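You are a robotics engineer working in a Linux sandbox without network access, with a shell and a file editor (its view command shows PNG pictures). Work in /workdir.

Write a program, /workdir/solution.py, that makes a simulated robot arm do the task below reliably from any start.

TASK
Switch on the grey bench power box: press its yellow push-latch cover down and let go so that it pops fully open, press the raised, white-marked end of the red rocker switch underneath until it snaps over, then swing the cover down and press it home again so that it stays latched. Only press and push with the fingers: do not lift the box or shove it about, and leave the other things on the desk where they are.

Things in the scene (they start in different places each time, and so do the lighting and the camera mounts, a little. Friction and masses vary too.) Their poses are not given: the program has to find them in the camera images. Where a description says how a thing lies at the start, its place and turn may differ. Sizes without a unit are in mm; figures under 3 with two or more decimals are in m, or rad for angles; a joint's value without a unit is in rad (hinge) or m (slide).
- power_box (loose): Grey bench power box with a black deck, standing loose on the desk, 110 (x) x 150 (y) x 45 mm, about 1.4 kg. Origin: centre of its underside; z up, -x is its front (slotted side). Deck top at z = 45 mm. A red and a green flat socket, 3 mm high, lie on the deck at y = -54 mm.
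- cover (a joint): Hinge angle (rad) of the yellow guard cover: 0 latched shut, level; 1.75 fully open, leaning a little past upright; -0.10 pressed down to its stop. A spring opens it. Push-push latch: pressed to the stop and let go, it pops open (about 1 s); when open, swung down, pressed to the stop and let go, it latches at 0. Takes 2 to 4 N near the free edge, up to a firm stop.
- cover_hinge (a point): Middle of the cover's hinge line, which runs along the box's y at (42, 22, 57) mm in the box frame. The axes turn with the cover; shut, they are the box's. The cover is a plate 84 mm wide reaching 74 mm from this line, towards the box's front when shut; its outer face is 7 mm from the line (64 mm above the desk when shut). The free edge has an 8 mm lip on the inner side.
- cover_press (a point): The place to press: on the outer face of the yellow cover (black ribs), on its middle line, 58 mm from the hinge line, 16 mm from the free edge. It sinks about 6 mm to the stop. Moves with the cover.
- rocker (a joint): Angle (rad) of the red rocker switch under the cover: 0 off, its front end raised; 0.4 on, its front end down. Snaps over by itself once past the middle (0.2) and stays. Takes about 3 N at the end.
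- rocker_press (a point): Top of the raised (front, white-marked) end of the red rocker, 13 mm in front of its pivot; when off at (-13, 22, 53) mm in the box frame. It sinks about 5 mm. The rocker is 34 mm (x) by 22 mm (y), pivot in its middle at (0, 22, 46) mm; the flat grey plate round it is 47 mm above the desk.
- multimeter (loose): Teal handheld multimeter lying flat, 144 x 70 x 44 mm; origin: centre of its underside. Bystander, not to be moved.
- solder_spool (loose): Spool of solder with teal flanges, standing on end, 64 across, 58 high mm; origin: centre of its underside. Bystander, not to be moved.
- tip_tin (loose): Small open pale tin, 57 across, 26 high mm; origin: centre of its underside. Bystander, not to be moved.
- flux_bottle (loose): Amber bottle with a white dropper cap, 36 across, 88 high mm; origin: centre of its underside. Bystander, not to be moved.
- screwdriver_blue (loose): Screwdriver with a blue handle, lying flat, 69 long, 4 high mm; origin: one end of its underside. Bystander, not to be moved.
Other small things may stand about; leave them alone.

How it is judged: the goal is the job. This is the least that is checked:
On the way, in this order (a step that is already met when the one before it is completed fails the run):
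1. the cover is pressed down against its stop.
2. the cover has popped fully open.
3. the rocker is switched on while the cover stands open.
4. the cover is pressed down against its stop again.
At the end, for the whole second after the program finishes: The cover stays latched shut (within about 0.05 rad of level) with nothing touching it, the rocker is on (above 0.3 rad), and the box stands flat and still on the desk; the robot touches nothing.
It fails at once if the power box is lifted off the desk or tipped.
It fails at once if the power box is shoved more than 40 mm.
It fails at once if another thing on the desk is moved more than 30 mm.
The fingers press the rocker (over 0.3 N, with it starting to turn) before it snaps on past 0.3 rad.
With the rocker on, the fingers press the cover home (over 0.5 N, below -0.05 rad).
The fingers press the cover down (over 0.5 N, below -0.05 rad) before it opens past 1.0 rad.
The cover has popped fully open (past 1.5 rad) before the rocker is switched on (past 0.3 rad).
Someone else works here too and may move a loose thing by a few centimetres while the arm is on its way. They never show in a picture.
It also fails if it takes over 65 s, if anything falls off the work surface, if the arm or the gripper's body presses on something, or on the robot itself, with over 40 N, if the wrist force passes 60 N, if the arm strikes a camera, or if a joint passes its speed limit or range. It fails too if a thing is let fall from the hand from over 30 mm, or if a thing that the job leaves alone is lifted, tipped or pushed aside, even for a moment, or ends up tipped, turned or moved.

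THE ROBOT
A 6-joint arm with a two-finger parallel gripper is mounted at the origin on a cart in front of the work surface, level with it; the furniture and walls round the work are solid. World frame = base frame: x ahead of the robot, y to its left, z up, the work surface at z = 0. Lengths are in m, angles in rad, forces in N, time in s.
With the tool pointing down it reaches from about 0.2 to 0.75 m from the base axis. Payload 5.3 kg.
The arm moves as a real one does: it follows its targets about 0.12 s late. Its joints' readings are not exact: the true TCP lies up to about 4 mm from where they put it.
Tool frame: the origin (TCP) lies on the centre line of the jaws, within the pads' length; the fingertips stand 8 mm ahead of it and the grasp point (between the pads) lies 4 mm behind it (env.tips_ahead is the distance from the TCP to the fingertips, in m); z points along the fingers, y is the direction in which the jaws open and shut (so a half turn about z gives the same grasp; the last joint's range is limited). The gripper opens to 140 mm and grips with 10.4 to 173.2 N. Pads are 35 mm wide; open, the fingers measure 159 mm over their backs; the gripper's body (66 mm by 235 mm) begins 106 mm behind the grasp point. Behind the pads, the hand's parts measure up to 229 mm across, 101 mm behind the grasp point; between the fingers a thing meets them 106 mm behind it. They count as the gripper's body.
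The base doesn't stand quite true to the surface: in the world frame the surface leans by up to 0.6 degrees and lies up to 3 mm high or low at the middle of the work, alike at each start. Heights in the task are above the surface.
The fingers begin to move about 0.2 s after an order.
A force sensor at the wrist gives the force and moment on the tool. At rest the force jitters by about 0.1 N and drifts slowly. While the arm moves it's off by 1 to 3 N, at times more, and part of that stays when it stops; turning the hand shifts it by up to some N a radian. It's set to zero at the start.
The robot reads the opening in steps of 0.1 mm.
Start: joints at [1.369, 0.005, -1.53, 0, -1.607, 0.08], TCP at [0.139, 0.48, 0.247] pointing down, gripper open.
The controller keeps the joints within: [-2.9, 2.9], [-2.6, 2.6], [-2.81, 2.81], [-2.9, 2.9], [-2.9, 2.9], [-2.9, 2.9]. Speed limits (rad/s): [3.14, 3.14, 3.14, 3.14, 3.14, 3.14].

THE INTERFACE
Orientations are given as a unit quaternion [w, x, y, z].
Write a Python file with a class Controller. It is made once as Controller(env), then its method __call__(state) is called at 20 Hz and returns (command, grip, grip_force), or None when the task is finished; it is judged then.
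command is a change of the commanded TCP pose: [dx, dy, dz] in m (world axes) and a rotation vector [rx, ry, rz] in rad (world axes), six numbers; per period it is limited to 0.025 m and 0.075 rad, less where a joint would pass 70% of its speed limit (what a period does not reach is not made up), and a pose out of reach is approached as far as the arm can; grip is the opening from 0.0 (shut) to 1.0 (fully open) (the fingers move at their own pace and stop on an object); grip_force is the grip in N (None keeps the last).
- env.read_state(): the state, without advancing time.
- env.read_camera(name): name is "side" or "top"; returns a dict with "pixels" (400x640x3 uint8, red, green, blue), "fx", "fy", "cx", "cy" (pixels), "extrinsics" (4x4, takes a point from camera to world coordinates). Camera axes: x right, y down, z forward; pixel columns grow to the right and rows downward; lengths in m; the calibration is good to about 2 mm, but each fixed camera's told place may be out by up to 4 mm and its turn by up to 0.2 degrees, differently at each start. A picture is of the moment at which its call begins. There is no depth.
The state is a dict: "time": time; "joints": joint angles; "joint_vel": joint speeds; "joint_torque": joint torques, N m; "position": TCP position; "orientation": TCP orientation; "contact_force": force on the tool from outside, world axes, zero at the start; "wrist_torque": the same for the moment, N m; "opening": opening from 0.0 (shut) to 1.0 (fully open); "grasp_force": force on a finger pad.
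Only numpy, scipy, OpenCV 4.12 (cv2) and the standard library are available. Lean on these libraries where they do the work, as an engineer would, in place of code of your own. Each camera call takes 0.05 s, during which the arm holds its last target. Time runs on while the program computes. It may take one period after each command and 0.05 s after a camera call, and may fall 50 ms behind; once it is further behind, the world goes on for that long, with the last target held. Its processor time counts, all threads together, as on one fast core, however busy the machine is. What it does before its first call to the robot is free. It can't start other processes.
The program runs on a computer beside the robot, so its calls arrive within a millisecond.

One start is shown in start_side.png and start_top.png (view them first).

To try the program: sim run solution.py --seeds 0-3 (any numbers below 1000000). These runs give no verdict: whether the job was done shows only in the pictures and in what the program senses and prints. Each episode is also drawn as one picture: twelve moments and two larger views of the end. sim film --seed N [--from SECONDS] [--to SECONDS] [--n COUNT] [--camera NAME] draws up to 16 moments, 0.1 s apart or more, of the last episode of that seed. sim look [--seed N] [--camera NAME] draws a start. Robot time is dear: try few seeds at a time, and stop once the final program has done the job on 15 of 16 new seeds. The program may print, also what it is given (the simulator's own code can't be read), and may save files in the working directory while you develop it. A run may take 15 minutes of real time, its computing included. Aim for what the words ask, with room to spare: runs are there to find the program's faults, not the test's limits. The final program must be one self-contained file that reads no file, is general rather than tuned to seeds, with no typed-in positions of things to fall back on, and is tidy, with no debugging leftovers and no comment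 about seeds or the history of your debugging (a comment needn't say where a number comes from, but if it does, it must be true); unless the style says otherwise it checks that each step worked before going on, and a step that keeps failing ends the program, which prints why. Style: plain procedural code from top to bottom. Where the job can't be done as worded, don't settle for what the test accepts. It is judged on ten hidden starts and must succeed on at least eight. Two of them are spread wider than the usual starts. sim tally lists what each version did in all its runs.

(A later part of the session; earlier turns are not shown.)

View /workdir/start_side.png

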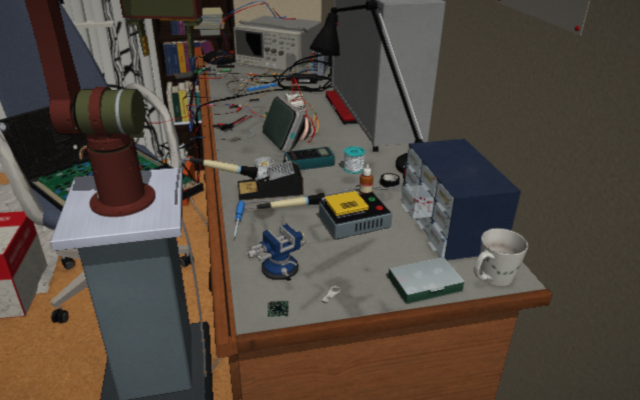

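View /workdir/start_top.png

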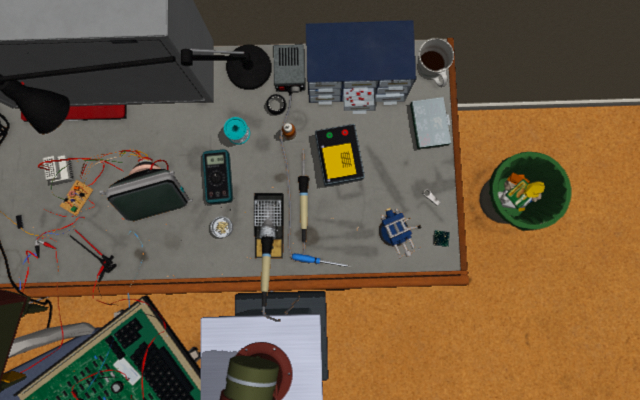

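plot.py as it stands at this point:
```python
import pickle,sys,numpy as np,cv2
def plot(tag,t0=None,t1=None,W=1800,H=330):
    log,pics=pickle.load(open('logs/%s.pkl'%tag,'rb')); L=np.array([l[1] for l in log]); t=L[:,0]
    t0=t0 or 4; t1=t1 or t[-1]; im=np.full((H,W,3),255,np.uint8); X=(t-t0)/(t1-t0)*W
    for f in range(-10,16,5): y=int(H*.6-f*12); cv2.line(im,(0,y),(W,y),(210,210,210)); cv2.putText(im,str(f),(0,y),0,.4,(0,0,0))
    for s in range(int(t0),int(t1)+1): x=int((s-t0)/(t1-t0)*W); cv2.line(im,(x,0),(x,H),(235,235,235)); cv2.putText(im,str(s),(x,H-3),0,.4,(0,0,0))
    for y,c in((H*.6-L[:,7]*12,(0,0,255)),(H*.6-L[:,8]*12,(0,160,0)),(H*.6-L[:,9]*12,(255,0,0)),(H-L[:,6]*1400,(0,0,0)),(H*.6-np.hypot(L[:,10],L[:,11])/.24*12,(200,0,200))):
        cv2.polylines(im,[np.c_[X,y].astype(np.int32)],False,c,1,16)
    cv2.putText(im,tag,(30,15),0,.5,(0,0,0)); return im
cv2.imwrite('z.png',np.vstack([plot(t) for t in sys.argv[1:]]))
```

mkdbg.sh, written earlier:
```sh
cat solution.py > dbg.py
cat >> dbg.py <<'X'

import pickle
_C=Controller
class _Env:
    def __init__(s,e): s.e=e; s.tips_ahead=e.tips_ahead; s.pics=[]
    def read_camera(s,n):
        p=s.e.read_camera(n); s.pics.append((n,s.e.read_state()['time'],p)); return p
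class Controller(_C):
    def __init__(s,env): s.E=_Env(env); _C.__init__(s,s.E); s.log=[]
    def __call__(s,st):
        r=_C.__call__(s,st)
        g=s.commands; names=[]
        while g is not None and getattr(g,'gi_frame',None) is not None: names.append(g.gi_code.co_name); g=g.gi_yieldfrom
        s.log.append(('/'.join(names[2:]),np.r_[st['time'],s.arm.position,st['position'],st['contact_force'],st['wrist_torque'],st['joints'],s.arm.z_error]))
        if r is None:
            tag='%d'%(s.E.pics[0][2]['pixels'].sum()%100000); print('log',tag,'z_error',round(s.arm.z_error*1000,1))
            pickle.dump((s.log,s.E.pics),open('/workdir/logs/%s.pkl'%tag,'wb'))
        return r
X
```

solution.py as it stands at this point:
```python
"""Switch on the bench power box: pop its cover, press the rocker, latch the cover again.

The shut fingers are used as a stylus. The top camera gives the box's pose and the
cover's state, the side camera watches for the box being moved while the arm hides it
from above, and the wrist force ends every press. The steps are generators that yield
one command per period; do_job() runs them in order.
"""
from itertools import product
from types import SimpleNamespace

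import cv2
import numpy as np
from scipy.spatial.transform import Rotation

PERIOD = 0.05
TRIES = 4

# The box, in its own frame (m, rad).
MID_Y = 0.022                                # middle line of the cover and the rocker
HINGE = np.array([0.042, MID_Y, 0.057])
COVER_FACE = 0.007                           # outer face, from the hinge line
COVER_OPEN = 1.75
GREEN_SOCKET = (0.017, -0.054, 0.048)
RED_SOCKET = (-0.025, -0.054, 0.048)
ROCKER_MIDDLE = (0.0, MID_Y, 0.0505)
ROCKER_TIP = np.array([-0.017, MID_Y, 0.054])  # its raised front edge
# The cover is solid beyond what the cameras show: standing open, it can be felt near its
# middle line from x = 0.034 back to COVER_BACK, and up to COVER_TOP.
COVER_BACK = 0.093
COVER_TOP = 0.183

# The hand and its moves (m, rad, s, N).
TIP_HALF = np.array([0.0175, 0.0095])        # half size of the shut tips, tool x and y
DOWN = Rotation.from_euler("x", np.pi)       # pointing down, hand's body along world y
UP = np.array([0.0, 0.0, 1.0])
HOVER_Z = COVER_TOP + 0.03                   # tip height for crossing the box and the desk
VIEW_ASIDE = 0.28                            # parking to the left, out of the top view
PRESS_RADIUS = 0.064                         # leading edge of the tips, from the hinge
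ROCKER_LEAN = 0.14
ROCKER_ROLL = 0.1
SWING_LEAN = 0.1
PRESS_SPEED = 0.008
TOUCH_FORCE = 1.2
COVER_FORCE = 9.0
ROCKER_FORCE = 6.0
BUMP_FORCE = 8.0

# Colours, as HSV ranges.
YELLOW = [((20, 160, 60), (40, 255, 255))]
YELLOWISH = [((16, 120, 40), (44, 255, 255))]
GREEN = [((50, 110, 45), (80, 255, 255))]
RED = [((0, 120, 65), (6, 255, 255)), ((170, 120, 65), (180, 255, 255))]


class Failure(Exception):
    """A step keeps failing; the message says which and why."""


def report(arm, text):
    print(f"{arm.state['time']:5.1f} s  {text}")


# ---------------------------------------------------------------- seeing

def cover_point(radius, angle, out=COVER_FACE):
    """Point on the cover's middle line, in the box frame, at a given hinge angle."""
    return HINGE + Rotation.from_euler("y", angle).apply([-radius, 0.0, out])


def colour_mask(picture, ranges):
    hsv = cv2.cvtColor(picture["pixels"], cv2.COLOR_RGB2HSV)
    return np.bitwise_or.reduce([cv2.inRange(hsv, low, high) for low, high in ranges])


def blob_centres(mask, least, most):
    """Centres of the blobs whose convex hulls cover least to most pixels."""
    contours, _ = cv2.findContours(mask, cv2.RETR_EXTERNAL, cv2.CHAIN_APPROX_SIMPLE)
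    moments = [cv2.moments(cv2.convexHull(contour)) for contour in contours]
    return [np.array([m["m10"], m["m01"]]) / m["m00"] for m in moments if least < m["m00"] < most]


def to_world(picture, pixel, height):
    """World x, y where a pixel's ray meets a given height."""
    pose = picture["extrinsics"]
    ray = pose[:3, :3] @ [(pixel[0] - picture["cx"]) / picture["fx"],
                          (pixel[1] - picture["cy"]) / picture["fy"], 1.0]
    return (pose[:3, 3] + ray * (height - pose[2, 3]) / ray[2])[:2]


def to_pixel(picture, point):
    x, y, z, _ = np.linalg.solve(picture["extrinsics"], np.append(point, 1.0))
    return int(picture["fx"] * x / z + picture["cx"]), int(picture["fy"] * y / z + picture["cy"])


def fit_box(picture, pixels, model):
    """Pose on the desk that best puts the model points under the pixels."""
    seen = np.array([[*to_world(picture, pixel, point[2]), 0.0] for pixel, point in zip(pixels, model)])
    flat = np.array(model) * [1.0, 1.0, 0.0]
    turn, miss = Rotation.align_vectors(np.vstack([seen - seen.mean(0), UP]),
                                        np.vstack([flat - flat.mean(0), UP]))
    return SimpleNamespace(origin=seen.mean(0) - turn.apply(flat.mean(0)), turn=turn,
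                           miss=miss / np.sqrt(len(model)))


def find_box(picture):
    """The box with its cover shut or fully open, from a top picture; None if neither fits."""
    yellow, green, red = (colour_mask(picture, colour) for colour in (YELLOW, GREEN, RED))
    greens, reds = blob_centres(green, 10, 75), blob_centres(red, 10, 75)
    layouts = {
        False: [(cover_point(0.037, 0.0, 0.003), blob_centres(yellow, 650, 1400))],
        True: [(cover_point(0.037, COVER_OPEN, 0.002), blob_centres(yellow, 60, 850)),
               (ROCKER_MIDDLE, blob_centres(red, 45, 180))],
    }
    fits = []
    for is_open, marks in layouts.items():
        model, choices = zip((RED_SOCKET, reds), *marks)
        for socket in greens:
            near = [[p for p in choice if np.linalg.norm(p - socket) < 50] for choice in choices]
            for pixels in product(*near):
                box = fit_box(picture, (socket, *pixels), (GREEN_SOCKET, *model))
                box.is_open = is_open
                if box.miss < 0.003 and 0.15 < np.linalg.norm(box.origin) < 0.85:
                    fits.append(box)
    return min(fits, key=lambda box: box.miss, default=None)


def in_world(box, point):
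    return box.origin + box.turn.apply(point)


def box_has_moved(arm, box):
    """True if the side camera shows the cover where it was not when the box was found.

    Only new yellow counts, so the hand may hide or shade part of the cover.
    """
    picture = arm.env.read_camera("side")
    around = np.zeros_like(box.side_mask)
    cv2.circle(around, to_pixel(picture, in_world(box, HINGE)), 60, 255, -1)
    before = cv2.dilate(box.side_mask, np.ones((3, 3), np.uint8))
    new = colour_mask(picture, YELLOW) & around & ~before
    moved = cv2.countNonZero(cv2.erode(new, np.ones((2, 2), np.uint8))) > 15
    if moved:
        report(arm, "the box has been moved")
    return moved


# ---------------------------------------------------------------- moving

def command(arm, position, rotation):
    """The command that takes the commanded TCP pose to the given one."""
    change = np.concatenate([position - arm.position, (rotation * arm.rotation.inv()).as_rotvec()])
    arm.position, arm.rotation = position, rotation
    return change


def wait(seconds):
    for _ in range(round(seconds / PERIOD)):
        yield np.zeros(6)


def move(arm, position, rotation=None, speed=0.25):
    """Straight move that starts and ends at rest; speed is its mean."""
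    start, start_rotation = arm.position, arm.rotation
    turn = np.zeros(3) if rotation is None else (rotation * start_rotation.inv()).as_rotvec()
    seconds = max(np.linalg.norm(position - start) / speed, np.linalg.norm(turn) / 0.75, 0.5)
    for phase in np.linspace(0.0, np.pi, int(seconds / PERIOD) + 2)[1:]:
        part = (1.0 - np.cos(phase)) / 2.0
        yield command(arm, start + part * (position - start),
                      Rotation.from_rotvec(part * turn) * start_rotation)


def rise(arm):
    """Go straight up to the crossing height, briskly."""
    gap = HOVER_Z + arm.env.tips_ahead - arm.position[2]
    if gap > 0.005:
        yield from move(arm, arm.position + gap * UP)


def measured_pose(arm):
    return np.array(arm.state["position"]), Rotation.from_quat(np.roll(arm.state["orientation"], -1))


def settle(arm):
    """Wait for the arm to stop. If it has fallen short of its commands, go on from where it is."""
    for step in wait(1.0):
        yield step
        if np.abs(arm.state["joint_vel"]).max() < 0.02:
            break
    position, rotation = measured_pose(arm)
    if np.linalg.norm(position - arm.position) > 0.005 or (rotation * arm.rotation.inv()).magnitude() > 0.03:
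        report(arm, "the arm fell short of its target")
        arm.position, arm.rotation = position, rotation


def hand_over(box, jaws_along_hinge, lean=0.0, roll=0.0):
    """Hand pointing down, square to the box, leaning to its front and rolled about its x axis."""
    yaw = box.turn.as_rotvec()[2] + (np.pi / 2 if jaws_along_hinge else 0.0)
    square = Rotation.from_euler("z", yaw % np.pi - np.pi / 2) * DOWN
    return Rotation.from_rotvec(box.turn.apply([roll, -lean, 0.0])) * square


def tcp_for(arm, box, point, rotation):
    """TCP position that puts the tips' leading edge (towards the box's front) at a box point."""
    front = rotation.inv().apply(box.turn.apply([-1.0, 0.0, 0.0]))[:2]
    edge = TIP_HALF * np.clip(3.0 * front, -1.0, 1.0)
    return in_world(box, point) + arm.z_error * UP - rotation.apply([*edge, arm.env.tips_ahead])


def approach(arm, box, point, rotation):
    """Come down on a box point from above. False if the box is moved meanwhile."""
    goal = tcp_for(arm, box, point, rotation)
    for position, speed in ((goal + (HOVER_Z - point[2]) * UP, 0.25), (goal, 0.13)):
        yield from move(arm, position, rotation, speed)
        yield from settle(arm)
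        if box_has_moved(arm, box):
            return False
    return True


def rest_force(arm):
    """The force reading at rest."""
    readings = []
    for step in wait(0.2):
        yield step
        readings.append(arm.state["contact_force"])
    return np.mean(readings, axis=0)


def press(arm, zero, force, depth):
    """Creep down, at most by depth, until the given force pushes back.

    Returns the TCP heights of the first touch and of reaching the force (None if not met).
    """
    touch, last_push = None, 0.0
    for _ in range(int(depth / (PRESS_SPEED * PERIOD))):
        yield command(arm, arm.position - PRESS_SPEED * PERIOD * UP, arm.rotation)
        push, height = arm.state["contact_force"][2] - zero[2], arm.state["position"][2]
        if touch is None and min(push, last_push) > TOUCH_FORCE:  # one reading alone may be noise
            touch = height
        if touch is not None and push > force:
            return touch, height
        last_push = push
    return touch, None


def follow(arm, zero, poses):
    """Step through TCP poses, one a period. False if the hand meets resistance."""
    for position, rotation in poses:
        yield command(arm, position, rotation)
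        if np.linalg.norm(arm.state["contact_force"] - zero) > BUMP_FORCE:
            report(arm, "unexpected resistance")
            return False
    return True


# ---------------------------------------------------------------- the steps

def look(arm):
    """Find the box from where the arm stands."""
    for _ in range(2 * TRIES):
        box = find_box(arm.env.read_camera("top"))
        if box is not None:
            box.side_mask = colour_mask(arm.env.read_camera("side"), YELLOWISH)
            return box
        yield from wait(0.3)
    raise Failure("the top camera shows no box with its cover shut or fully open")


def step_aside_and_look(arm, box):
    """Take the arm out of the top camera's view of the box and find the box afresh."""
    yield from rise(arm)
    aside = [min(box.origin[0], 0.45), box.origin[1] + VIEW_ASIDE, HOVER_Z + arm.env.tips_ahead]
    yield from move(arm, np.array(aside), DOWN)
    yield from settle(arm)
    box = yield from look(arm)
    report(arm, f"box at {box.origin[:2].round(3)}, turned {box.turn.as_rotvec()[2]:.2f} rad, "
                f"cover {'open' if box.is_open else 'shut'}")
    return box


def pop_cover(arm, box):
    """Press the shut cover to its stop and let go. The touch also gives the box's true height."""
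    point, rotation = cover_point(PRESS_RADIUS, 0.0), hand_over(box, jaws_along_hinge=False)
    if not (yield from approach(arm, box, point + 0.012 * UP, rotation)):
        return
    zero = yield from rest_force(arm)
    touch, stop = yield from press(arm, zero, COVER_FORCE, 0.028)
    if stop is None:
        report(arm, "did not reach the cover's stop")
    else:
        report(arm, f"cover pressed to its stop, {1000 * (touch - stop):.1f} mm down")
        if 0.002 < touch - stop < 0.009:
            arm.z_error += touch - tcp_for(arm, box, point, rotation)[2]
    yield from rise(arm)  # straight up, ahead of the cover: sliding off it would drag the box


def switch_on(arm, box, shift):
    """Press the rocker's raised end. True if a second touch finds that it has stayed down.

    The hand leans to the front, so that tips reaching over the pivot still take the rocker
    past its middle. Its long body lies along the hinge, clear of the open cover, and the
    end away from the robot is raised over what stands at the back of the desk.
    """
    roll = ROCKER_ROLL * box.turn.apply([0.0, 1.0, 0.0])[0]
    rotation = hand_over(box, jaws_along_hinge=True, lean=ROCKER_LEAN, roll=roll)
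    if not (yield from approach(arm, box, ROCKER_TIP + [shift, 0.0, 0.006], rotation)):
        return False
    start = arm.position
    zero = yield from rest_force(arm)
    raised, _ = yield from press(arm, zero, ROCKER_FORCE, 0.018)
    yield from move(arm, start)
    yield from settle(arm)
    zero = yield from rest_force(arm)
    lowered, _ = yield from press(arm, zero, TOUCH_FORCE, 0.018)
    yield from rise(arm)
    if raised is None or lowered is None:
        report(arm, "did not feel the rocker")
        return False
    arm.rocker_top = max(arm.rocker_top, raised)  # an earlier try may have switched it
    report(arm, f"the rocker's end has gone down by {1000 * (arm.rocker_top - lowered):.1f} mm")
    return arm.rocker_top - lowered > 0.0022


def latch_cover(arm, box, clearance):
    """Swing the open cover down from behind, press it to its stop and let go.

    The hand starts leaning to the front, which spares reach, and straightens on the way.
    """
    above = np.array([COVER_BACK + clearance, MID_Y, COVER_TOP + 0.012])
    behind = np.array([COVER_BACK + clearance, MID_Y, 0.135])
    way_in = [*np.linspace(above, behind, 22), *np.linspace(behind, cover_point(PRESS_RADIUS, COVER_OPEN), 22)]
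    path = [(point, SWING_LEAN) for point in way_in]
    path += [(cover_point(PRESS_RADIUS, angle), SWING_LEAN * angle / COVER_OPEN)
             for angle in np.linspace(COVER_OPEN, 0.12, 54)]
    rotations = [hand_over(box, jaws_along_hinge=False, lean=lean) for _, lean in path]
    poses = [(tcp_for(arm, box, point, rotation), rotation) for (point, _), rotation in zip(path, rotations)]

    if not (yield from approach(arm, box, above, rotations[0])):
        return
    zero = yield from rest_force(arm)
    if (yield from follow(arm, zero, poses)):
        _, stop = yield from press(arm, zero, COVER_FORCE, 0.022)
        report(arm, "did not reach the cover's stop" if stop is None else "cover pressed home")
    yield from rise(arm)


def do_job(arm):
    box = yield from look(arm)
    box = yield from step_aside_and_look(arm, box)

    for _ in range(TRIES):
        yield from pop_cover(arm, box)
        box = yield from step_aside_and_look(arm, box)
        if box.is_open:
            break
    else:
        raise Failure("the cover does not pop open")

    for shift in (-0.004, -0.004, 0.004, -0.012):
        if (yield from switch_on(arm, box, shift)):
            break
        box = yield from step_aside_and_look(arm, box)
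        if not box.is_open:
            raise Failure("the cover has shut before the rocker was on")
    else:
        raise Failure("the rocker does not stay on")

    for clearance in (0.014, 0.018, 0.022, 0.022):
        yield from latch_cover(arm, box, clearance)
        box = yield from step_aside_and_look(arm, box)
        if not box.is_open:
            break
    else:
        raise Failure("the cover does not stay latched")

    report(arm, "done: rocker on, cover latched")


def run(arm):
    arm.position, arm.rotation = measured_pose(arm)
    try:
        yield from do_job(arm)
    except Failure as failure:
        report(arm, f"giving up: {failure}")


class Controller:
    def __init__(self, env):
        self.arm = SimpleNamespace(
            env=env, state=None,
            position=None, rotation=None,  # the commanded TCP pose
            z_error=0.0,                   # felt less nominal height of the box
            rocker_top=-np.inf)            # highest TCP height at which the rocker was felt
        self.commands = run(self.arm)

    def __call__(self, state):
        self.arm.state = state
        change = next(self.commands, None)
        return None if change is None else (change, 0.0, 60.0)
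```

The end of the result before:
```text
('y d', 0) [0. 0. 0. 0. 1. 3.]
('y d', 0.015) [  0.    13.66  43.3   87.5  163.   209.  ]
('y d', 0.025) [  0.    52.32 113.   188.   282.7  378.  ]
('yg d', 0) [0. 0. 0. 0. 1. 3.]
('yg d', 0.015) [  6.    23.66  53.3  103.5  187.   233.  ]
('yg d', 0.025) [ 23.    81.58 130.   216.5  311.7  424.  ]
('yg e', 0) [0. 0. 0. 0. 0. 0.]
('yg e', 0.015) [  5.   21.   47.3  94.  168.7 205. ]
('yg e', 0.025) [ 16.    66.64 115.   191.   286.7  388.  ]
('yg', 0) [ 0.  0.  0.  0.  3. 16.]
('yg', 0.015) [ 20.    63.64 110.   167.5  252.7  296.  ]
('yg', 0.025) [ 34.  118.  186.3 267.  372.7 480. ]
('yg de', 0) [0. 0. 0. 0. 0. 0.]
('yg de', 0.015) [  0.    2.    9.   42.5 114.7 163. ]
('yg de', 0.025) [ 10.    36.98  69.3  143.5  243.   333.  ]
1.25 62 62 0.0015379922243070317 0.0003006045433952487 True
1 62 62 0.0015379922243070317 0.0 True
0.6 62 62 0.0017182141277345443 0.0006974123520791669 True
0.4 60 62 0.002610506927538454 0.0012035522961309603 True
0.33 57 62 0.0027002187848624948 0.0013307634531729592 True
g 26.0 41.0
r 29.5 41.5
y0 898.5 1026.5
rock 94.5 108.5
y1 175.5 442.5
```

```bash
cd /workdir; python3 - <<'E'
import re
s=open('solution.py').read()
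def rep(a,b):
    global s
    assert s.count(a)==1,a
    s=s.replace(a,b)
def repf(name,new):
    global s
    s,n=re.subn(r'def %s\(.*?\n\n\n'%name,lambda m:new.strip('\n')+'\n\n\n',s,count=1,flags=re.S); assert n==1
s=re.sub(r'YELLOW = .*?\n\n\n','''YELLOW = [((20, 160, 40), (40, 255, 255))]
GREEN = [((50, 110, 30), (80, 255, 255))]
RED = [((0, 120, 40), (6, 255, 255)), ((170, 120, 40), (180, 255, 255))]
SURELY_BOX = [((20, 165, 65), (40, 255, 255)), ((50, 110, 45), (80, 255, 255))]  # cover, green socket
MAYBE_BOX = [((16, 120, 25), (44, 255, 255)), ((44, 70, 20), (86, 255, 255))]


''',s,count=1,flags=re.S)
rep('box.miss < 0.003','box.miss < 0.004')
rep('VIEW_ASIDE = 0.28                            # parking to the left, out of the top view','VIEW_ASIDE = (0.28, 0.42)                    # parking to the box\'s left, out of the top view')
repf('box_has_moved','''
def box_has_moved(arm, box):
    """True if the side camera shows the box's colours where they were not when it was found.

    Only new colour counts, so the hand may hide or shade part of the box.
    """
    if not box.watch:
        return False
    picture = arm.env.read_camera("side")
    around = np.zeros_like(box.side_mask)
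    cv2.circle(around, to_pixel(picture, in_world(box, HINGE)), 60, 255, -1)
    new = colour_mask(picture, SURELY_BOX) & around & ~box.side_mask
    box.alarm = cv2.countNonZero(cv2.erode(new, np.ones((2, 2), np.uint8))) > 8
    if box.alarm:
        report(arm, "the box seems to have been moved")
    return box.alarm
''')
repf('look','''
def look(arm):
    """Find the box from where the arm stands; None if it does not show."""
    for _ in range(TRIES):
        box = find_box(arm.env.read_camera("top"))
        if box is not None:
            box.side_mask = colour_mask(arm.env.read_camera("side"), MAYBE_BOX)
            box.watch, box.alarm = True, False
            return box
        yield from wait(0.25)
    return None
''')
repf('step_aside_and_look','''
def step_aside_and_look(arm, before):
    """Take the arm out of the top camera's view of the box and find the box afresh."""
    yield from rise(arm)
    for aside in VIEW_ASIDE:
        x, y = min(before.origin[0], 0.45), before.origin[1] + aside
        yield from move(arm, np.array([x, y, HOVER_Z + arm.env.tips_ahead]), DOWN)
        yield from settle(arm)
        box = yield from look(arm)
        if box is not None:
            break
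    else:
        raise Failure("the top camera no longer shows the box with its cover shut or fully open")
    if before.alarm and np.linalg.norm(box.origin - before.origin) < 0.003:
        box.watch = False  # a false alarm, which would only repeat itself
    report(arm, f"box at {box.origin[:2].round(3)}, turned {box.turn.as_rotvec()[2]:.2f} rad, "
                f"cover {'open' if box.is_open else 'shut'}")
    return box
''')
rep('''    box = yield from look(arm)
    box = yield from step_aside''','''    box = yield from look(arm)
    if box is None:
        raise Failure("the top camera does not show the box")
    box = yield from step_aside''')
open('solution.py','w').write(s)
E
sed -i 's/S.YELLOWISH/S.MAYBE_BOX); b.watch=(True/' chk.py; python3 chk.py 8 | sed 's/np.float64//g'; cat solution.py | sed -n '1,60p;225,400p'
```

```text
logs/67992.pkl [(0.3), (0.3), (1.3), (0.3)] shift [(0.0), (0.0), (0.3), (0.1)] .MMMMMMMM .MMMMMMMM .MMMMMMMM .MMMMMMMM .MMMMMMMM .MMMMMMMM
logs/75814.pkl [(0.2), (0.2), (1.0), (0.2)] shift [(0.0), (0.3), (0.4), (0.4)] .MMMMMMMM .MMMMMMMM .MMMMMMMM .MMMMMMMM .MMMMMMMM .MMMMMMMM
logs/13203.pkl [(0.3), (0.4), (1.1), (0.3)] shift [(0.0), (0.0), (0.3), (0.0)] .MMMMMMMM .MMMMMMMM .MMMMMMMM .MM.MMMMM .MMMMMMMM .MMMMMMMM
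logs/56737.pkl [(0.3), (0.4), (1.0), (0.3)] shift [(0.0), (0.0), (0.5), (0.1)] .MMMMMMMM .MMMMMMMM .MMMMMMMM .MMMMMMMM .MMMMMMMM .MMMMMMMM
logs/11647.pkl [(0.2), (0.2), (1.2), (0.3)] shift [(0.0), (0.1), (0.2), (0.1)] .MMMMMMMM .MMMMMMMM .MMMMMMMM .MMMMMMMM .MMMMMMMM .MMMMMMMM
logs/49071.pkl [(0.4), (0.3), (0.4), (0.3)] shift [(0.0), (0.2), (0.2), (0.2)] .MMMMMMMM .MMMMMMMM .MMMMMMMM .MMMMMMMM .MMMMMMMM .MMMMMMMM
logs/26741.pkl [(0.4), (0.4), (1.5), (0.4)] shift [(0.0), (0.0), (0.7), (0.1)] .MMMMMMMM .MMMMMMMM .MMMMMMMM .MMMMMMMM .MMMMMMMM .MMMMMMMM
logs/75799.pkl [(0.3), (0.2), (1.2), (0.2)] shift [(0.0), (0.2), (0.3), (0.2)] .MMMMMMMM .MMMMMMMM .MMMMMMMM .MMMMMMMM .MMMMMMMM .MMMMMMMM
"""Switch on the bench power box: pop its cover, press the rocker, latch the cover again.

The shut fingers are used as a stylus. The top camera gives the box's pose and the
cover's state, the side camera watches for the box being moved while the arm hides it
from above, and the wrist force ends every press. The steps are generators that yield
one command per period; do_job() runs them in order.
"""
from itertools import product
from types import SimpleNamespace

import cv2
import numpy as np
from scipy.spatial.transform import Rotation

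PERIOD = 0.05
TRIES = 4

# The box, in its own frame (m, rad).
MID_Y = 0.022                                # middle line of the cover and the rocker
HINGE = np.array([0.042, MID_Y, 0.057])
COVER_FACE = 0.007                           # outer face, from the hinge line
COVER_OPEN = 1.75
GREEN_SOCKET = (0.017, -0.054, 0.048)
RED_SOCKET = (-0.025, -0.054, 0.048)
ROCKER_MIDDLE = (0.0, MID_Y, 0.0505)
ROCKER_TIP = np.array([-0.017, MID_Y, 0.054])  # its raised front edge
# The cover is solid beyond what the cameras show: standing open, it can be felt near its
# middle line from x = 0.034 back to COVER_BACK, and up to COVER_TOP.
COVER_BACK = 0.093
COVER_TOP = 0.183

# The hand and its moves (m, rad, s, N).
TIP_HALF = np.array([0.0175, 0.0095])        # half size of the shut tips, tool x and y
DOWN = Rotation.from_euler("x", np.pi)       # pointing down, hand's body along world y
UP = np.array([0.0, 0.0, 1.0])
HOVER_Z = COVER_TOP + 0.03                   # tip height for crossing the box and the desk
VIEW_ASIDE = (0.28, 0.42)                    # parking to the box's left, out of the top view
PRESS_RADIUS = 0.064                         # leading edge of the tips, from the hinge
ROCKER_LEAN = 0.14
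ROCKER_ROLL = 0.1
SWING_LEAN = 0.1
PRESS_SPEED = 0.008
TOUCH_FORCE = 1.2
COVER_FORCE = 9.0
ROCKER_FORCE = 6.0
BUMP_FORCE = 8.0

# Colours, as HSV ranges.
YELLOW = [((20, 160, 40), (40, 255, 255))]
GREEN = [((50, 110, 30), (80, 255, 255))]
RED = [((0, 120, 40), (6, 255, 255)), ((170, 120, 40), (180, 255, 255))]
SURELY_BOX = [((20, 165, 65), (40, 255, 255)), ((50, 110, 45), (80, 255, 255))]  # cover, green socket
MAYBE_BOX = [((16, 120, 25), (44, 255, 255)), ((44, 70, 20), (86, 255, 255))]


class Failure(Exception):
    """A step keeps failing; the message says which and why."""


def report(arm, text):
    for step in wait(0.2):
        yield step
        readings.append(arm.state["contact_force"])
    return np.mean(readings, axis=0)


def press(arm, zero, force, depth):
    """Creep down, at most by depth, until the given force pushes back.

    Returns the TCP heights of the first touch and of reaching the force (None if not met).
    """
    touch, last_push = None, 0.0
    for _ in range(int(depth / (PRESS_SPEED * PERIOD))):
        yield command(arm, arm.position - PRESS_SPEED * PERIOD * UP, arm.rotation)
        push, height = arm.state["contact_force"][2] - zero[2], arm.state["position"][2]
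        if touch is None and min(push, last_push) > TOUCH_FORCE:  # one reading alone may be noise
            touch = height
        if touch is not None and push > force:
            return touch, height
        last_push = push
    return touch, None


def follow(arm, zero, poses):
    """Step through TCP poses, one a period. False if the hand meets resistance."""
    for position, rotation in poses:
        yield command(arm, position, rotation)
        if np.linalg.norm(arm.state["contact_force"] - zero) > BUMP_FORCE:
            report(arm, "unexpected resistance")
            return False
    return True


# ---------------------------------------------------------------- the steps

def look(arm):
    """Find the box from where the arm stands; None if it does not show."""
    for _ in range(TRIES):
        box = find_box(arm.env.read_camera("top"))
        if box is not None:
            box.side_mask = colour_mask(arm.env.read_camera("side"), MAYBE_BOX)
            box.watch, box.alarm = True, False
            return box
        yield from wait(0.25)
    return None


def step_aside_and_look(arm, before):
    """Take the arm out of the top camera's view of the box and find the box afresh."""
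    yield from rise(arm)
    for aside in VIEW_ASIDE:
        x, y = min(before.origin[0], 0.45), before.origin[1] + aside
        yield from move(arm, np.array([x, y, HOVER_Z + arm.env.tips_ahead]), DOWN)
        yield from settle(arm)
        box = yield from look(arm)
        if box is not None:
            break
    else:
        raise Failure("the top camera no longer shows the box with its cover shut or fully open")
    if before.alarm and np.linalg.norm(box.origin - before.origin) < 0.003:
        box.watch = False  # a false alarm, which would only repeat itself
    report(arm, f"box at {box.origin[:2].round(3)}, turned {box.turn.as_rotvec()[2]:.2f} rad, "
                f"cover {'open' if box.is_open else 'shut'}")
    return box


def pop_cover(arm, box):
    """Press the shut cover to its stop and let go. The touch also gives the box's true height."""
    point, rotation = cover_point(PRESS_RADIUS, 0.0), hand_over(box, jaws_along_hinge=False)
    if not (yield from approach(arm, box, point + 0.012 * UP, rotation)):
        return
    zero = yield from rest_force(arm)
    touch, stop = yield from press(arm, zero, COVER_FORCE, 0.028)
    if stop is None:
        report(arm, "did not reach the cover's stop")
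    else:
        report(arm, f"cover pressed to its stop, {1000 * (touch - stop):.1f} mm down")
        if 0.002 < touch - stop < 0.009:
            arm.z_error += touch - tcp_for(arm, box, point, rotation)[2]
    yield from rise(arm)  # straight up, ahead of the cover: sliding off it would drag the box


def switch_on(arm, box, shift):
    """Press the rocker's raised end. True if a second touch finds that it has stayed down.

    The hand leans to the front, so that tips reaching over the pivot still take the rocker
    past its middle. Its long body lies along the hinge, clear of the open cover, and the
    end away from the robot is raised over what stands at the back of the desk.
    """
    roll = ROCKER_ROLL * box.turn.apply([0.0, 1.0, 0.0])[0]
    rotation = hand_over(box, jaws_along_hinge=True, lean=ROCKER_LEAN, roll=roll)
    if not (yield from approach(arm, box, ROCKER_TIP + [shift, 0.0, 0.006], rotation)):
        return False
    start = arm.position
    zero = yield from rest_force(arm)
    raised, _ = yield from press(arm, zero, ROCKER_FORCE, 0.018)
    yield from move(arm, start)
    yield from settle(arm)
    zero = yield from rest_force(arm)
    lowered, _ = yield from press(arm, zero, TOUCH_FORCE, 0.018)
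    yield from rise(arm)
    if raised is None or lowered is None:
        report(arm, "did not feel the rocker")
        return False
    arm.rocker_top = max(arm.rocker_top, raised)  # an earlier try may have switched it
    report(arm, f"the rocker's end has gone down by {1000 * (arm.rocker_top - lowered):.1f} mm")
    return arm.rocker_top - lowered > 0.0022


def latch_cover(arm, box, clearance):
    """Swing the open cover down from behind, press it to its stop and let go.

    The hand starts leaning to the front, which spares reach, and straightens on the way.
    """
    above = np.array([COVER_BACK + clearance, MID_Y, COVER_TOP + 0.012])
    behind = np.array([COVER_BACK + clearance, MID_Y, 0.135])
    way_in = [*np.linspace(above, behind, 22), *np.linspace(behind, cover_point(PRESS_RADIUS, COVER_OPEN), 22)]
    path = [(point, SWING_LEAN) for point in way_in]
    path += [(cover_point(PRESS_RADIUS, angle), SWING_LEAN * angle / COVER_OPEN)
             for angle in np.linspace(COVER_OPEN, 0.12, 54)]
    rotations = [hand_over(box, jaws_along_hinge=False, lean=lean) for _, lean in path]
    poses = [(tcp_for(arm, box, point, rotation), rotation) for (point, _), rotation in zip(path, rotations)]

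    if not (yield from approach(arm, box, above, rotations[0])):
        return
    zero = yield from rest_force(arm)
    if (yield from follow(arm, zero, poses)):
        _, stop = yield from press(arm, zero, COVER_FORCE, 0.022)
        report(arm, "did not reach the cover's stop" if stop is None else "cover pressed home")
    yield from rise(arm)


def do_job(arm):
    box = yield from look(arm)
    if box is None:
        raise Failure("the top camera does not show the box")
    box = yield from step_aside_and_look(arm, box)

    for _ in range(TRIES):
        yield from pop_cover(arm, box)
        box = yield from step_aside_and_look(arm, box)
        if box.is_open:
            break
    else:
        raise Failure("the cover does not pop open")

    for shift in (-0.004, -0.004, 0.004, -0.012):
        if (yield from switch_on(arm, box, shift)):
            break
        box = yield from step_aside_and_look(arm, box)
        if not box.is_open:
            raise Failure("the cover has shut before the rocker was on")
    else:
        raise Failure("the rocker does not stay on")

    for clearance in (0.014, 0.018, 0.022, 0.022):
        yield from latch_cover(arm, box, clearance)
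        box = yield from step_aside_and_look(arm, box)
        if not box.is_open:
            break
    else:
        raise Failure("the cover does not stay latched")

    report(arm, "done: rocker on, cover latched")


def run(arm):
    arm.position, arm.rotation = measured_pose(arm)
    try:
        yield from do_job(arm)
    except Failure as failure:
        report(arm, f"giving up: {failure}")


class Controller:
    def __init__(self, env):
```

```bash
cd /workdir; sh mkdbg.sh; sed "s/p=s.e.read_camera(n); /p=s.e.read_camera(n); p=dict(p,pixels=np.roll(p['pixels'],(-10,0) if n=='top' else (-2,12),(0,1))) if s.e.read_state()['time']<3.5 else p; /" dbg.py > inject.py; sim run inject.py --seeds 40
```

```bash
cd /workdir; sim run solution.py --seeds 100-107
```

```text
seed 40: ran (35.0 s)
  peaks (forces smoothed over 0.04 s; joint_speed as a share of its limit): {'wrist_N': 15.06, 'joint_speed': 0.41}
  printed:
      2.5 s  box at [ 0.514 -0.246], turned -1.55 rad, cover shut
      4.0 s  the box seems to have been moved
      5.4 s  box at [ 0.488 -0.247], turned -1.55 rad, cover shut
     10.8 s  cover pressed to its stop, 4.3 mm down
     12.8 s  box at [ 0.488 -0.247], turned -1.55 rad, cover open
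     21.7 s  the rocker's end has gone down by 4.1 mm
     31.6 s  cover pressed home
     33.6 s  box at [ 0.488 -0.247], turned -1.55 rad, cover shut
     33.6 s  done: rocker on, cover latched
    log 67354 z_error -0.5
seed 40 drawn, picture: /workdir/pics/film_16_40.png
1 run
```

```text
seed 100: ran (32.5 s)
  peaks (forces smoothed over 0.04 s; joint_speed as a share of its limit): {'wrist_N': 12.1, 'joint_speed': 0.6}
  printed:
      2.8 s  box at [ 0.538 -0.334], turned 0.91 rad, cover shut
      8.4 s  cover pressed to its stop, 5.5 mm down
     10.4 s  box at [ 0.539 -0.334], turned 0.88 rad, cover open
     18.9 s  the rocker's end has gone down by 5.1 mm
     29.1 s  cover pressed home
     31.1 s  box at [ 0.538 -0.334], turned 0.91 rad, cover shut
     31.1 s  done: rocker on, cover latched
seed 101: ran (34.5 s)
  peaks (forces smoothed over 0.04 s; joint_speed as a share of its limit): {'wrist_N': 13.49, 'joint_speed': 0.48}
  printed:
      2.7 s  box at [ 0.597 -0.307], turned -0.11 rad, cover shut
      9.1 s  cover pressed to its stop, 4.5 mm down
     11.9 s  box at [ 0.598 -0.307], turned -0.12 rad, cover open
     20.1 s  the rocker's end has gone down by 4.5 mm
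     30.3 s  cover pressed home
     33.1 s  box at [ 0.597 -0.307], turned -0.12 rad, cover shut
     33.1 s  done: rocker on, cover latched
seed 102: ran (34.05 s)
  peaks (forces smoothed over 0.04 s; joint_speed as a share of its limit): {'wrist_N': 12.57, 'joint_speed': 0.34}
  printed:
      2.7 s  box at [ 0.595 -0.301], turned -2.79 rad, cover shut
      8.9 s  cover pressed to its stop, 5.0 mm down
     11.3 s  box at [ 0.595 -0.301], turned -2.78 rad, cover open
     17.4 s  the arm fell short of its target
     20.1 s  the rocker's end has gone down by 5.1 mm
     22.4 s  the arm fell short of its target
     30.1 s  cover pressed home
     32.6 s  box at [ 0.595 -0.301], turned -2.79 rad, cover shut
     32.6 s  done: rocker on, cover latched
seed 103: ran (33.35 s)
  peaks (forces smoothed over 0.04 s; joint_speed as a share of its limit): {'wrist_N': 12.51, 'joint_speed': 0.51}
  printed:
      2.6 s  box at [ 0.582 -0.271], turned -0.47 rad, cover shut
      8.6 s  cover pressed to its stop, 5.1 mm down
     11.0 s  box at [ 0.582 -0.272], turned -0.48 rad, cover open
     19.4 s  the rocker's end has gone down by 5.2 mm
     29.6 s  cover pressed home
     31.9 s  box at [ 0.582 -0.271], turned -0.48 rad, cover shut
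     31.9 s  done: rocker on, cover latched
seed 104: ran (33.4 s)
  peaks (forces smoothed over 0.04 s; joint_speed as a share of its limit): {'wrist_N': 14.44, 'joint_speed': 0.45}
  printed:
      2.6 s  box at [ 0.481 -0.274], turned 0.36 rad, cover shut
      8.5 s  cover pressed to its stop, 5.1 mm down
     10.9 s  box at [ 0.481 -0.274], turned 0.35 rad, cover open
     19.4 s  the rocker's end has gone down by 5.2 mm
     29.5 s  cover pressed home
     32.0 s  box at [ 0.481 -0.274], turned 0.36 rad, cover shut
     32.0 s  done: rocker on, cover latched
seed 105: ran (34.05 s)
  peaks (forces smoothed over 0.04 s; joint_speed as a share of its limit): {'wrist_N': 13.81, 'joint_speed': 0.5}
  printed:
      2.5 s  box at [ 0.511 -0.209], turned -0.00 rad, cover shut
      8.7 s  cover pressed to its stop, 4.3 mm down
     11.7 s  box at [ 0.511 -0.21 ], turned -0.00 rad, cover open
     19.8 s  the rocker's end has gone down by 4.4 mm
     29.7 s  cover pressed home
     32.6 s  box at [ 0.511 -0.21 ], turned -0.00 rad, cover shut
     32.6 s  done: rocker on, cover latched
seed 106: ran (33.2 s)
  peaks (forces smoothed over 0.04 s; joint_speed as a share of its limit): {'wrist_N': 12.84, 'joint_speed': 0.39}
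  printed:
      2.8 s  box at [ 0.586 -0.328], turned -1.42 rad, cover shut
      8.5 s  cover pressed to its stop, 4.5 mm down
     10.7 s  box at [ 0.586 -0.329], turned -1.41 rad, cover open
     19.4 s  the rocker's end has gone down by 4.7 mm
     29.6 s  cover pressed home
     31.8 s  box at [ 0.586 -0.329], turned -1.42 rad, cover shut
     31.8 s  done: rocker on, cover latched
seed 107: ran (33.85 s)
  peaks (forces smoothed over 0.04 s; joint_speed as a share of its limit): {'wrist_N': 13.96, 'joint_speed': 0.49}
  printed:
      2.9 s  box at [ 0.528 -0.357], turned -0.25 rad, cover shut
      9.1 s  cover pressed to its stop, 4.5 mm down
     11.8 s  box at [ 0.528 -0.357], turned -0.26 rad, cover open
     19.9 s  the rocker's end has gone down by 4.7 mm
     29.8 s  cover pressed home
     32.5 s  box at [ 0.528 -0.357], turned -0.25 rad, cover shut
     32.5 s  done: rocker on, cover latched
seed 100 drawn, picture: /workdir/pics/film_24_100.png
seed 101 drawn, picture: /workdir/pics/film_24_101.png
seed 102 drawn, picture: /workdir/pics/film_24_102.png
seed 103 drawn, picture: /workdir/pics/film_24_103.png
seed 104 drawn, picture: /workdir/pics/film_24_104.png
seed 105 drawn, picture: /workdir/pics/film_24_105.png
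seed 106 drawn, picture: /workdir/pics/film_24_106.png
seed 107 drawn, picture: /workdir/pics/film_24_107.png
8 run
```

```bash
cd /workdir; sim run dbg.py --seeds 101-102 | grep -E "log|short"; python3 plot.py $(ls -t logs | head -2 | sed 's/.pkl//'); python3 - <<'E'
import pickle,glob,os,numpy as np,cv2,solution as S
np.set_printoptions(precision=2,suppress=True,linewidth=200)
T=[]
for f in sorted(glob.glob('logs/*'),key=os.path.getmtime)[-2:]:
    log,pics=pickle.load(open(f,'rb')); b=S.find_box(pics[0][2])
    if b.turn.as_rotvec()[2]<-2:
        for n,r in log:
            if 16.5<r[0]<18: print(n[-14:],'%.2f'%r[0],r[1:4]*1000,r[4:7]*1000,r[7:10])
    c=pics[0][2]; u=S.to_pixel(c,np.array([.72,-.28,.1])); T.append(cv2.resize(cv2.getRectSubPix(c['pixels'],(130,80),u)[:,:,::-1],None,fx=7,fy=7,interpolation=cv2.INTER_CUBIC)); print(u)
    c=pics[1][2]; u=S.to_pixel(c,np.array([.72,-.28,.09])); T.append(cv2.resize(cv2.getRectSubPix(c['pixels'],(130,130),u)[:,:,::-1],None,fx=7,fy=7,interpolation=cv2.INTER_CUBIC)); print(u,f)
cv2.imwrite('z2.png',np.vstack(T[:2]))
E
```

View /workdir/z.png

View /workdir/z2.png

```text
    log 48509 z_error -1.6
    log 89581 z_error -1.9
witch_on/press 16.55 [ 607.42 -319.82   54.05] [ 607.27 -319.63   55.89] [-1.53  0.06  3.15]
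witch_on/press 16.60 [ 607.42 -319.82   53.65] [ 607.26 -319.62   55.66] [-1.67  0.02  4.39]
switch_on/move 16.65 [ 607.42 -319.82   53.95] [ 607.26 -319.65   55.55] [-2.45  0.35  7.89]
switch_on/move 16.70 [ 607.42 -319.82   54.83] [ 607.25 -319.65   55.48] [-2.92  0.58 10.23]
switch_on/move 16.75 [ 607.42 -319.82   56.21] [ 607.26 -319.65   55.48] [-2.97  0.64 10.6 ]
switch_on/move 16.80 [ 607.42 -319.82   57.98] [ 607.26 -319.66   55.48] [-3.    0.55 10.54]
switch_on/move 16.85 [ 607.42 -319.82   60.  ] [ 607.25 -319.65   55.48] [-2.93  0.59 10.53]
switch_on/move 16.90 [ 607.42 -319.82   62.1 ] [ 607.27 -319.65   55.49] [-3.03  0.59 10.53]
switch_on/move 16.95 [ 607.42 -319.82   64.13] [ 607.26 -319.65   55.48] [-3.02  0.51 10.54]
switch_on/move 17.00 [ 607.42 -319.82   65.9 ] [ 607.22 -319.64   55.49] [-1.6  -0.32  8.89]
switch_on/move 17.05 [ 607.42 -319.82   67.28] [ 607.13 -319.55   55.89] [ 1.13 -0.35  0.13]
switch_on/move 17.10 [ 607.42 -319.82   68.15] [ 606.59 -319.38   56.79] [ 0.25  0.24 -0.91]
switch_on/move 17.15 [ 607.42 -319.82   68.45] [ 605.91 -319.17   58.22] [ 0.47 -0.23  0.03]
itch_on/settle 17.20 [ 607.42 -319.82   68.45] [ 605.7  -319.12   59.72] [0.27 0.31 0.11]
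itch_on/settle 17.25 [ 607.42 -319.82   68.45] [ 605.78 -319.15   60.99] [ 0.32  0.45 -0.16]
itch_on/settle 17.30 [ 607.42 -319.82   68.45] [ 605.91 -319.23   61.9 ] [0.63 0.52 0.29]
itch_on/settle 17.35 [ 607.42 -319.82   68.45] [ 606.02 -319.28   62.72] [ 0.46  0.02 -0.09]
itch_on/settle 17.40 [ 607.42 -319.82   68.45] [ 606.26 -319.37   63.74] [ 0.42  0.31 -0.41]
itch_on/settle 17.45 [ 607.42 -319.82   68.45] [ 606.55 -319.48   64.8 ] [ 0.35  0.59 -0.18]
itch_on/settle 17.50 [ 607.42 -319.82   68.45] [ 606.8  -319.57   65.76] [-0.05  0.37 -0.39]
_on/rest_force 17.55 [ 607.42 -319.82   68.45] [ 607.01 -319.65   66.57] [-0.21  0.63 -0.03]
_on/rest_force 17.60 [ 607.42 -319.82   68.45] [ 607.18 -319.72   67.25] [ 0.27  0.27 -0.28]
_on/rest_force 17.65 [ 607.42 -319.82   68.45] [ 607.3  -319.76   67.77] [0.38 0.65 0.16]
_on/rest_force 17.70 [ 607.42 -319.82   68.45] [ 607.38 -319.79   68.18] [ 0.47  0.42 -0.33]
witch_on/press 17.75 [ 607.42 -319.82   68.05] [ 607.42 -319.82   68.47] [ 0.3   0.29 -0.3 ]
witch_on/press 17.80 [ 607.42 -319.82   67.65] [ 607.47 -319.82   68.67] [ 0.28  0.42 -0.11]
witch_on/press 17.85 [ 607.42 -319.82   67.25] [ 607.49 -319.82   68.75] [ 0.15  0.25 -0.29]
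witch_on/press 17.90 [ 607.42 -319.82   66.85] [ 607.49 -319.83   68.75] [ 0.18  0.36 -0.4 ]
witch_on/press 17.95 [ 607.42 -319.82   66.45] [ 607.48 -319.83   68.75] [ 0.12  0.34 -0.38]
(367, 98)
(422, 196) logs/89581.pkl
(360, 107)
(432, 195) logs/48509.pkl
```

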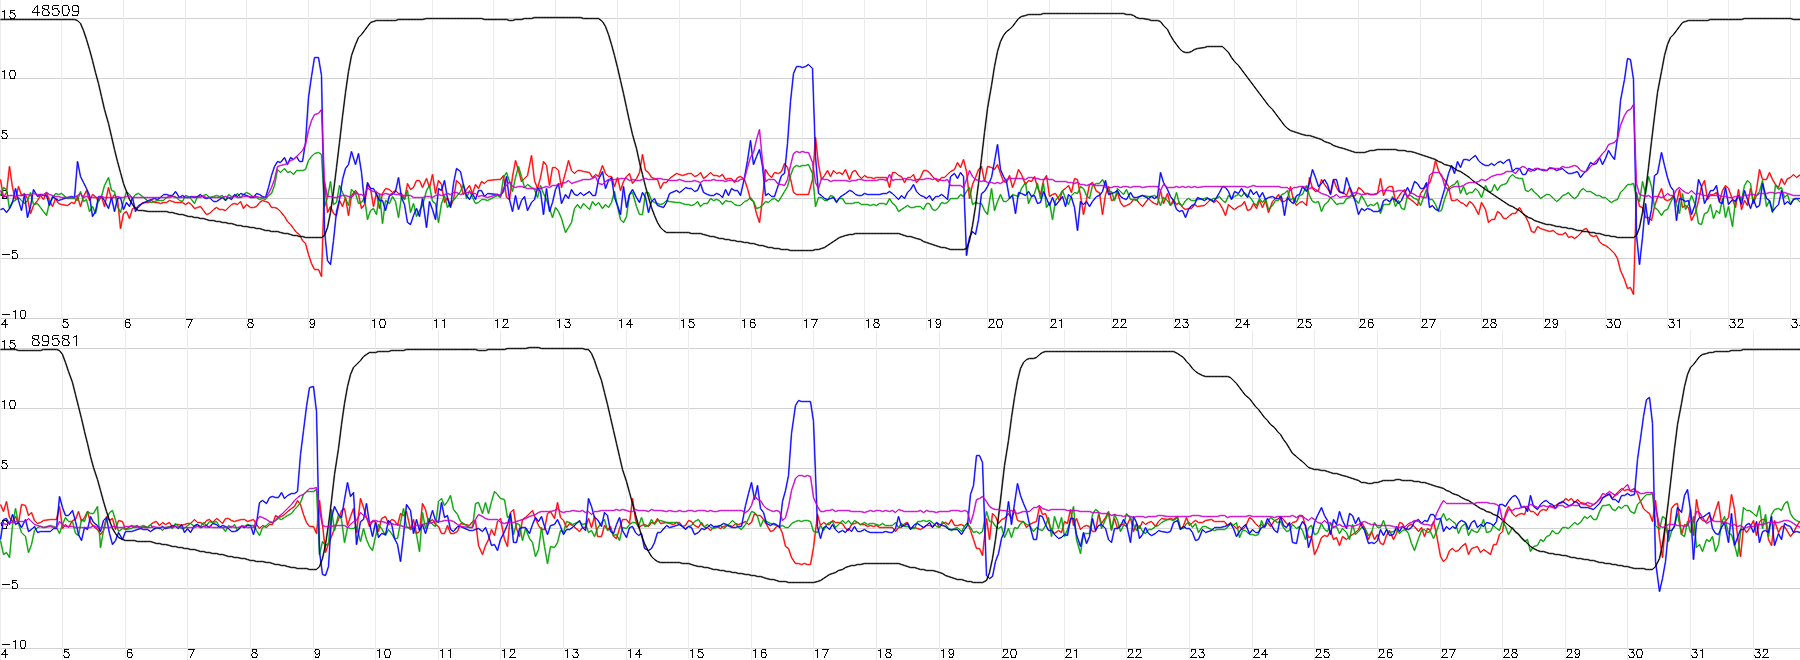

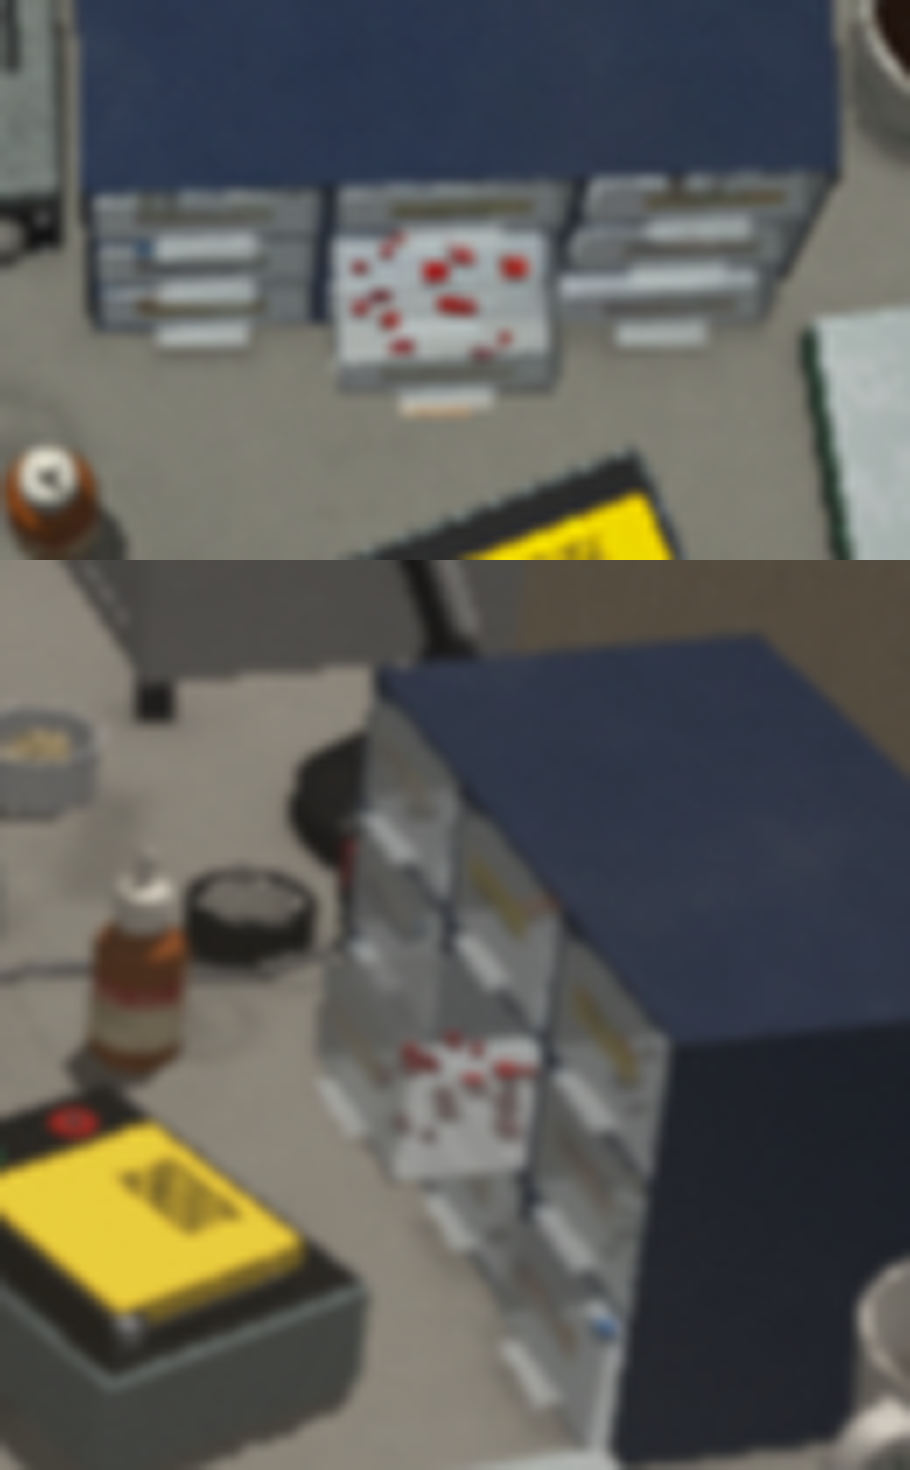

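```bash
cd /workdir; python3 - <<'E'
import re
s=open('solution.py').read()
def rep(a,b):
    global s
    assert s.count(a)==1,a
    s=s.replace(a,b)
def repf(name,new):
    global s
    s,n=re.subn(r'def %s\(.*?\n\n\n'%name,lambda m:new.strip('\n')+'\n\n\n',s,count=1,flags=re.S); assert n==1
repf('settle','''
def settle(arm):
    """Wait for the arm to arrive and stop. If it never arrives, go on from where it is."""
    for step in wait(1.5):
        yield step
        position, rotation = measured_pose(arm)
        arrived = (np.linalg.norm(position - arm.position) < 0.003
                   and (rotation * arm.rotation.inv()).magnitude() < 0.02)
        if arrived and np.abs(arm.state["joint_vel"]).max() < 0.02:
            return
    if not arrived:
        report(arm, "the arm fell short of its target")
        arm.position, arm.rotation = position, rotation
''')
rep('# felt less nominal height of the box',"# the box's felt height minus its nominal one")
rep('''    for shift in (-0.004''','''    # Later tries press a little further back, then further forward.
    for shift in (-0.004''')
rep('''    for clearance in (''','''    # Later tries come down further behind the cover.
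    for clearance in (''')
open('solution.py','w').write(s)
E
sim run solution.py --seeds 200-207 | grep -v drawn
```

```text
seed 200: ran (33.25 s)
  peaks (forces smoothed over 0.04 s; joint_speed as a share of its limit): {'wrist_N': 12.68, 'joint_speed': 0.41}
  printed:
      2.8 s  box at [ 0.569 -0.326], turned 0.47 rad, cover shut
      8.7 s  cover pressed to its stop, 5.2 mm down
     10.9 s  box at [ 0.57  -0.325], turned 0.46 rad, cover open
     19.4 s  the rocker's end has gone down by 5.2 mm
     29.6 s  cover pressed home
     31.9 s  box at [ 0.569 -0.326], turned 0.47 rad, cover shut
     31.9 s  done: rocker on, cover latched
seed 201: ran (32.05 s)
  peaks (forces smoothed over 0.04 s; joint_speed as a share of its limit): {'wrist_N': 13.97, 'joint_speed': 0.55}
  printed:
      2.6 s  box at [ 0.548 -0.261], turned -0.76 rad, cover shut
      8.2 s  cover pressed to its stop, 5.0 mm down
     10.2 s  box at [ 0.548 -0.261], turned -0.76 rad, cover open
     18.4 s  the rocker's end has gone down by 4.8 mm
     28.6 s  cover pressed home
     30.6 s  box at [ 0.548 -0.261], turned -0.76 rad, cover shut
     30.6 s  done: rocker on, cover latched
seed 202: ran (33.15 s)
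  peaks (forces smoothed over 0.04 s; joint_speed as a share of its limit): {'wrist_N': 13.89, 'joint_speed': 0.54}
  printed:
      2.5 s  box at [ 0.608 -0.255], turned 1.42 rad, cover shut
      8.3 s  cover pressed to its stop, 4.9 mm down
     10.4 s  box at [ 0.608 -0.254], turned 1.41 rad, cover open
     19.4 s  the rocker's end has gone down by 4.8 mm
     29.6 s  cover pressed home
     31.8 s  box at [ 0.608 -0.255], turned 1.42 rad, cover shut
     31.8 s  done: rocker on, cover latched
seed 203: ran (33.05 s)
  peaks (forces smoothed over 0.04 s; joint_speed as a share of its limit): {'wrist_N': 13.45, 'joint_speed': 0.47}
  printed:
      2.7 s  box at [ 0.56  -0.298], turned -1.95 rad, cover shut
      8.4 s  cover pressed to its stop, 4.9 mm down
     10.6 s  box at [ 0.56  -0.299], turned -1.94 rad, cover open
     19.4 s  the rocker's end has gone down by 5.2 mm
     29.5 s  cover pressed home
     31.6 s  box at [ 0.56  -0.299], turned -1.95 rad, cover shut
     31.6 s  done: rocker on, cover latched
seed 204: ran (32.7 s)
  peaks (forces smoothed over 0.04 s; joint_speed as a share of its limit): {'wrist_N': 13.06, 'joint_speed': 0.48}
  printed:
      2.7 s  box at [ 0.58 -0.3 ], turned -2.18 rad, cover shut
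      8.5 s  cover pressed to its stop, 4.7 mm down
     10.7 s  box at [ 0.58 -0.3 ], turned -2.18 rad, cover open
     19.1 s  the rocker's end has gone down by 4.3 mm
     29.1 s  cover pressed home
     31.3 s  box at [ 0.58 -0.3 ], turned -2.18 rad, cover shut
     31.3 s  done: rocker on, cover latched
seed 205: ran (32.3 s)
  peaks (forces smoothed over 0.04 s; joint_speed as a share of its limit): {'wrist_N': 12.99, 'joint_speed': 0.53}
  printed:
      2.7 s  box at [ 0.569 -0.301], turned 0.71 rad, cover shut
      8.3 s  cover pressed to its stop, 4.8 mm down
     10.3 s  box at [ 0.57  -0.301], turned 0.70 rad, cover open
     18.7 s  the rocker's end has gone down by 4.8 mm
     28.8 s  cover pressed home
     30.9 s  box at [ 0.569 -0.301], turned 0.71 rad, cover shut
     30.9 s  done: rocker on, cover latched
seed 206: ran (32.5 s)
  peaks (forces smoothed over 0.04 s; joint_speed as a share of its limit): {'wrist_N': 12.09, 'joint_speed': 0.53}
  printed:
      2.8 s  box at [ 0.524 -0.326], turned 2.39 rad, cover shut
      8.4 s  cover pressed to its stop, 4.6 mm down
     10.6 s  box at [ 0.524 -0.326], turned 2.39 rad, cover open
     19.0 s  the rocker's end has gone down by 4.4 mm
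     28.9 s  cover pressed home
     31.1 s  box at [ 0.524 -0.326], turned 2.39 rad, cover shut
     31.1 s  done: rocker on, cover latched
seed 207: ran (32.45 s)
  peaks (forces smoothed over 0.04 s; joint_speed as a share of its limit): {'wrist_N': 12.64, 'joint_speed': 0.42}
  printed:
      2.6 s  box at [ 0.548 -0.285], turned 2.11 rad, cover shut
      8.3 s  cover pressed to its stop, 4.6 mm down
     10.6 s  box at [ 0.548 -0.285], turned 2.09 rad, cover open
     19.0 s  the rocker's end has gone down by 4.5 mm
     28.9 s  cover pressed home
     31.1 s  box at [ 0.548 -0.285], turned 2.10 rad, cover shut
     31.1 s  done: rocker on, cover latched
8 run
```

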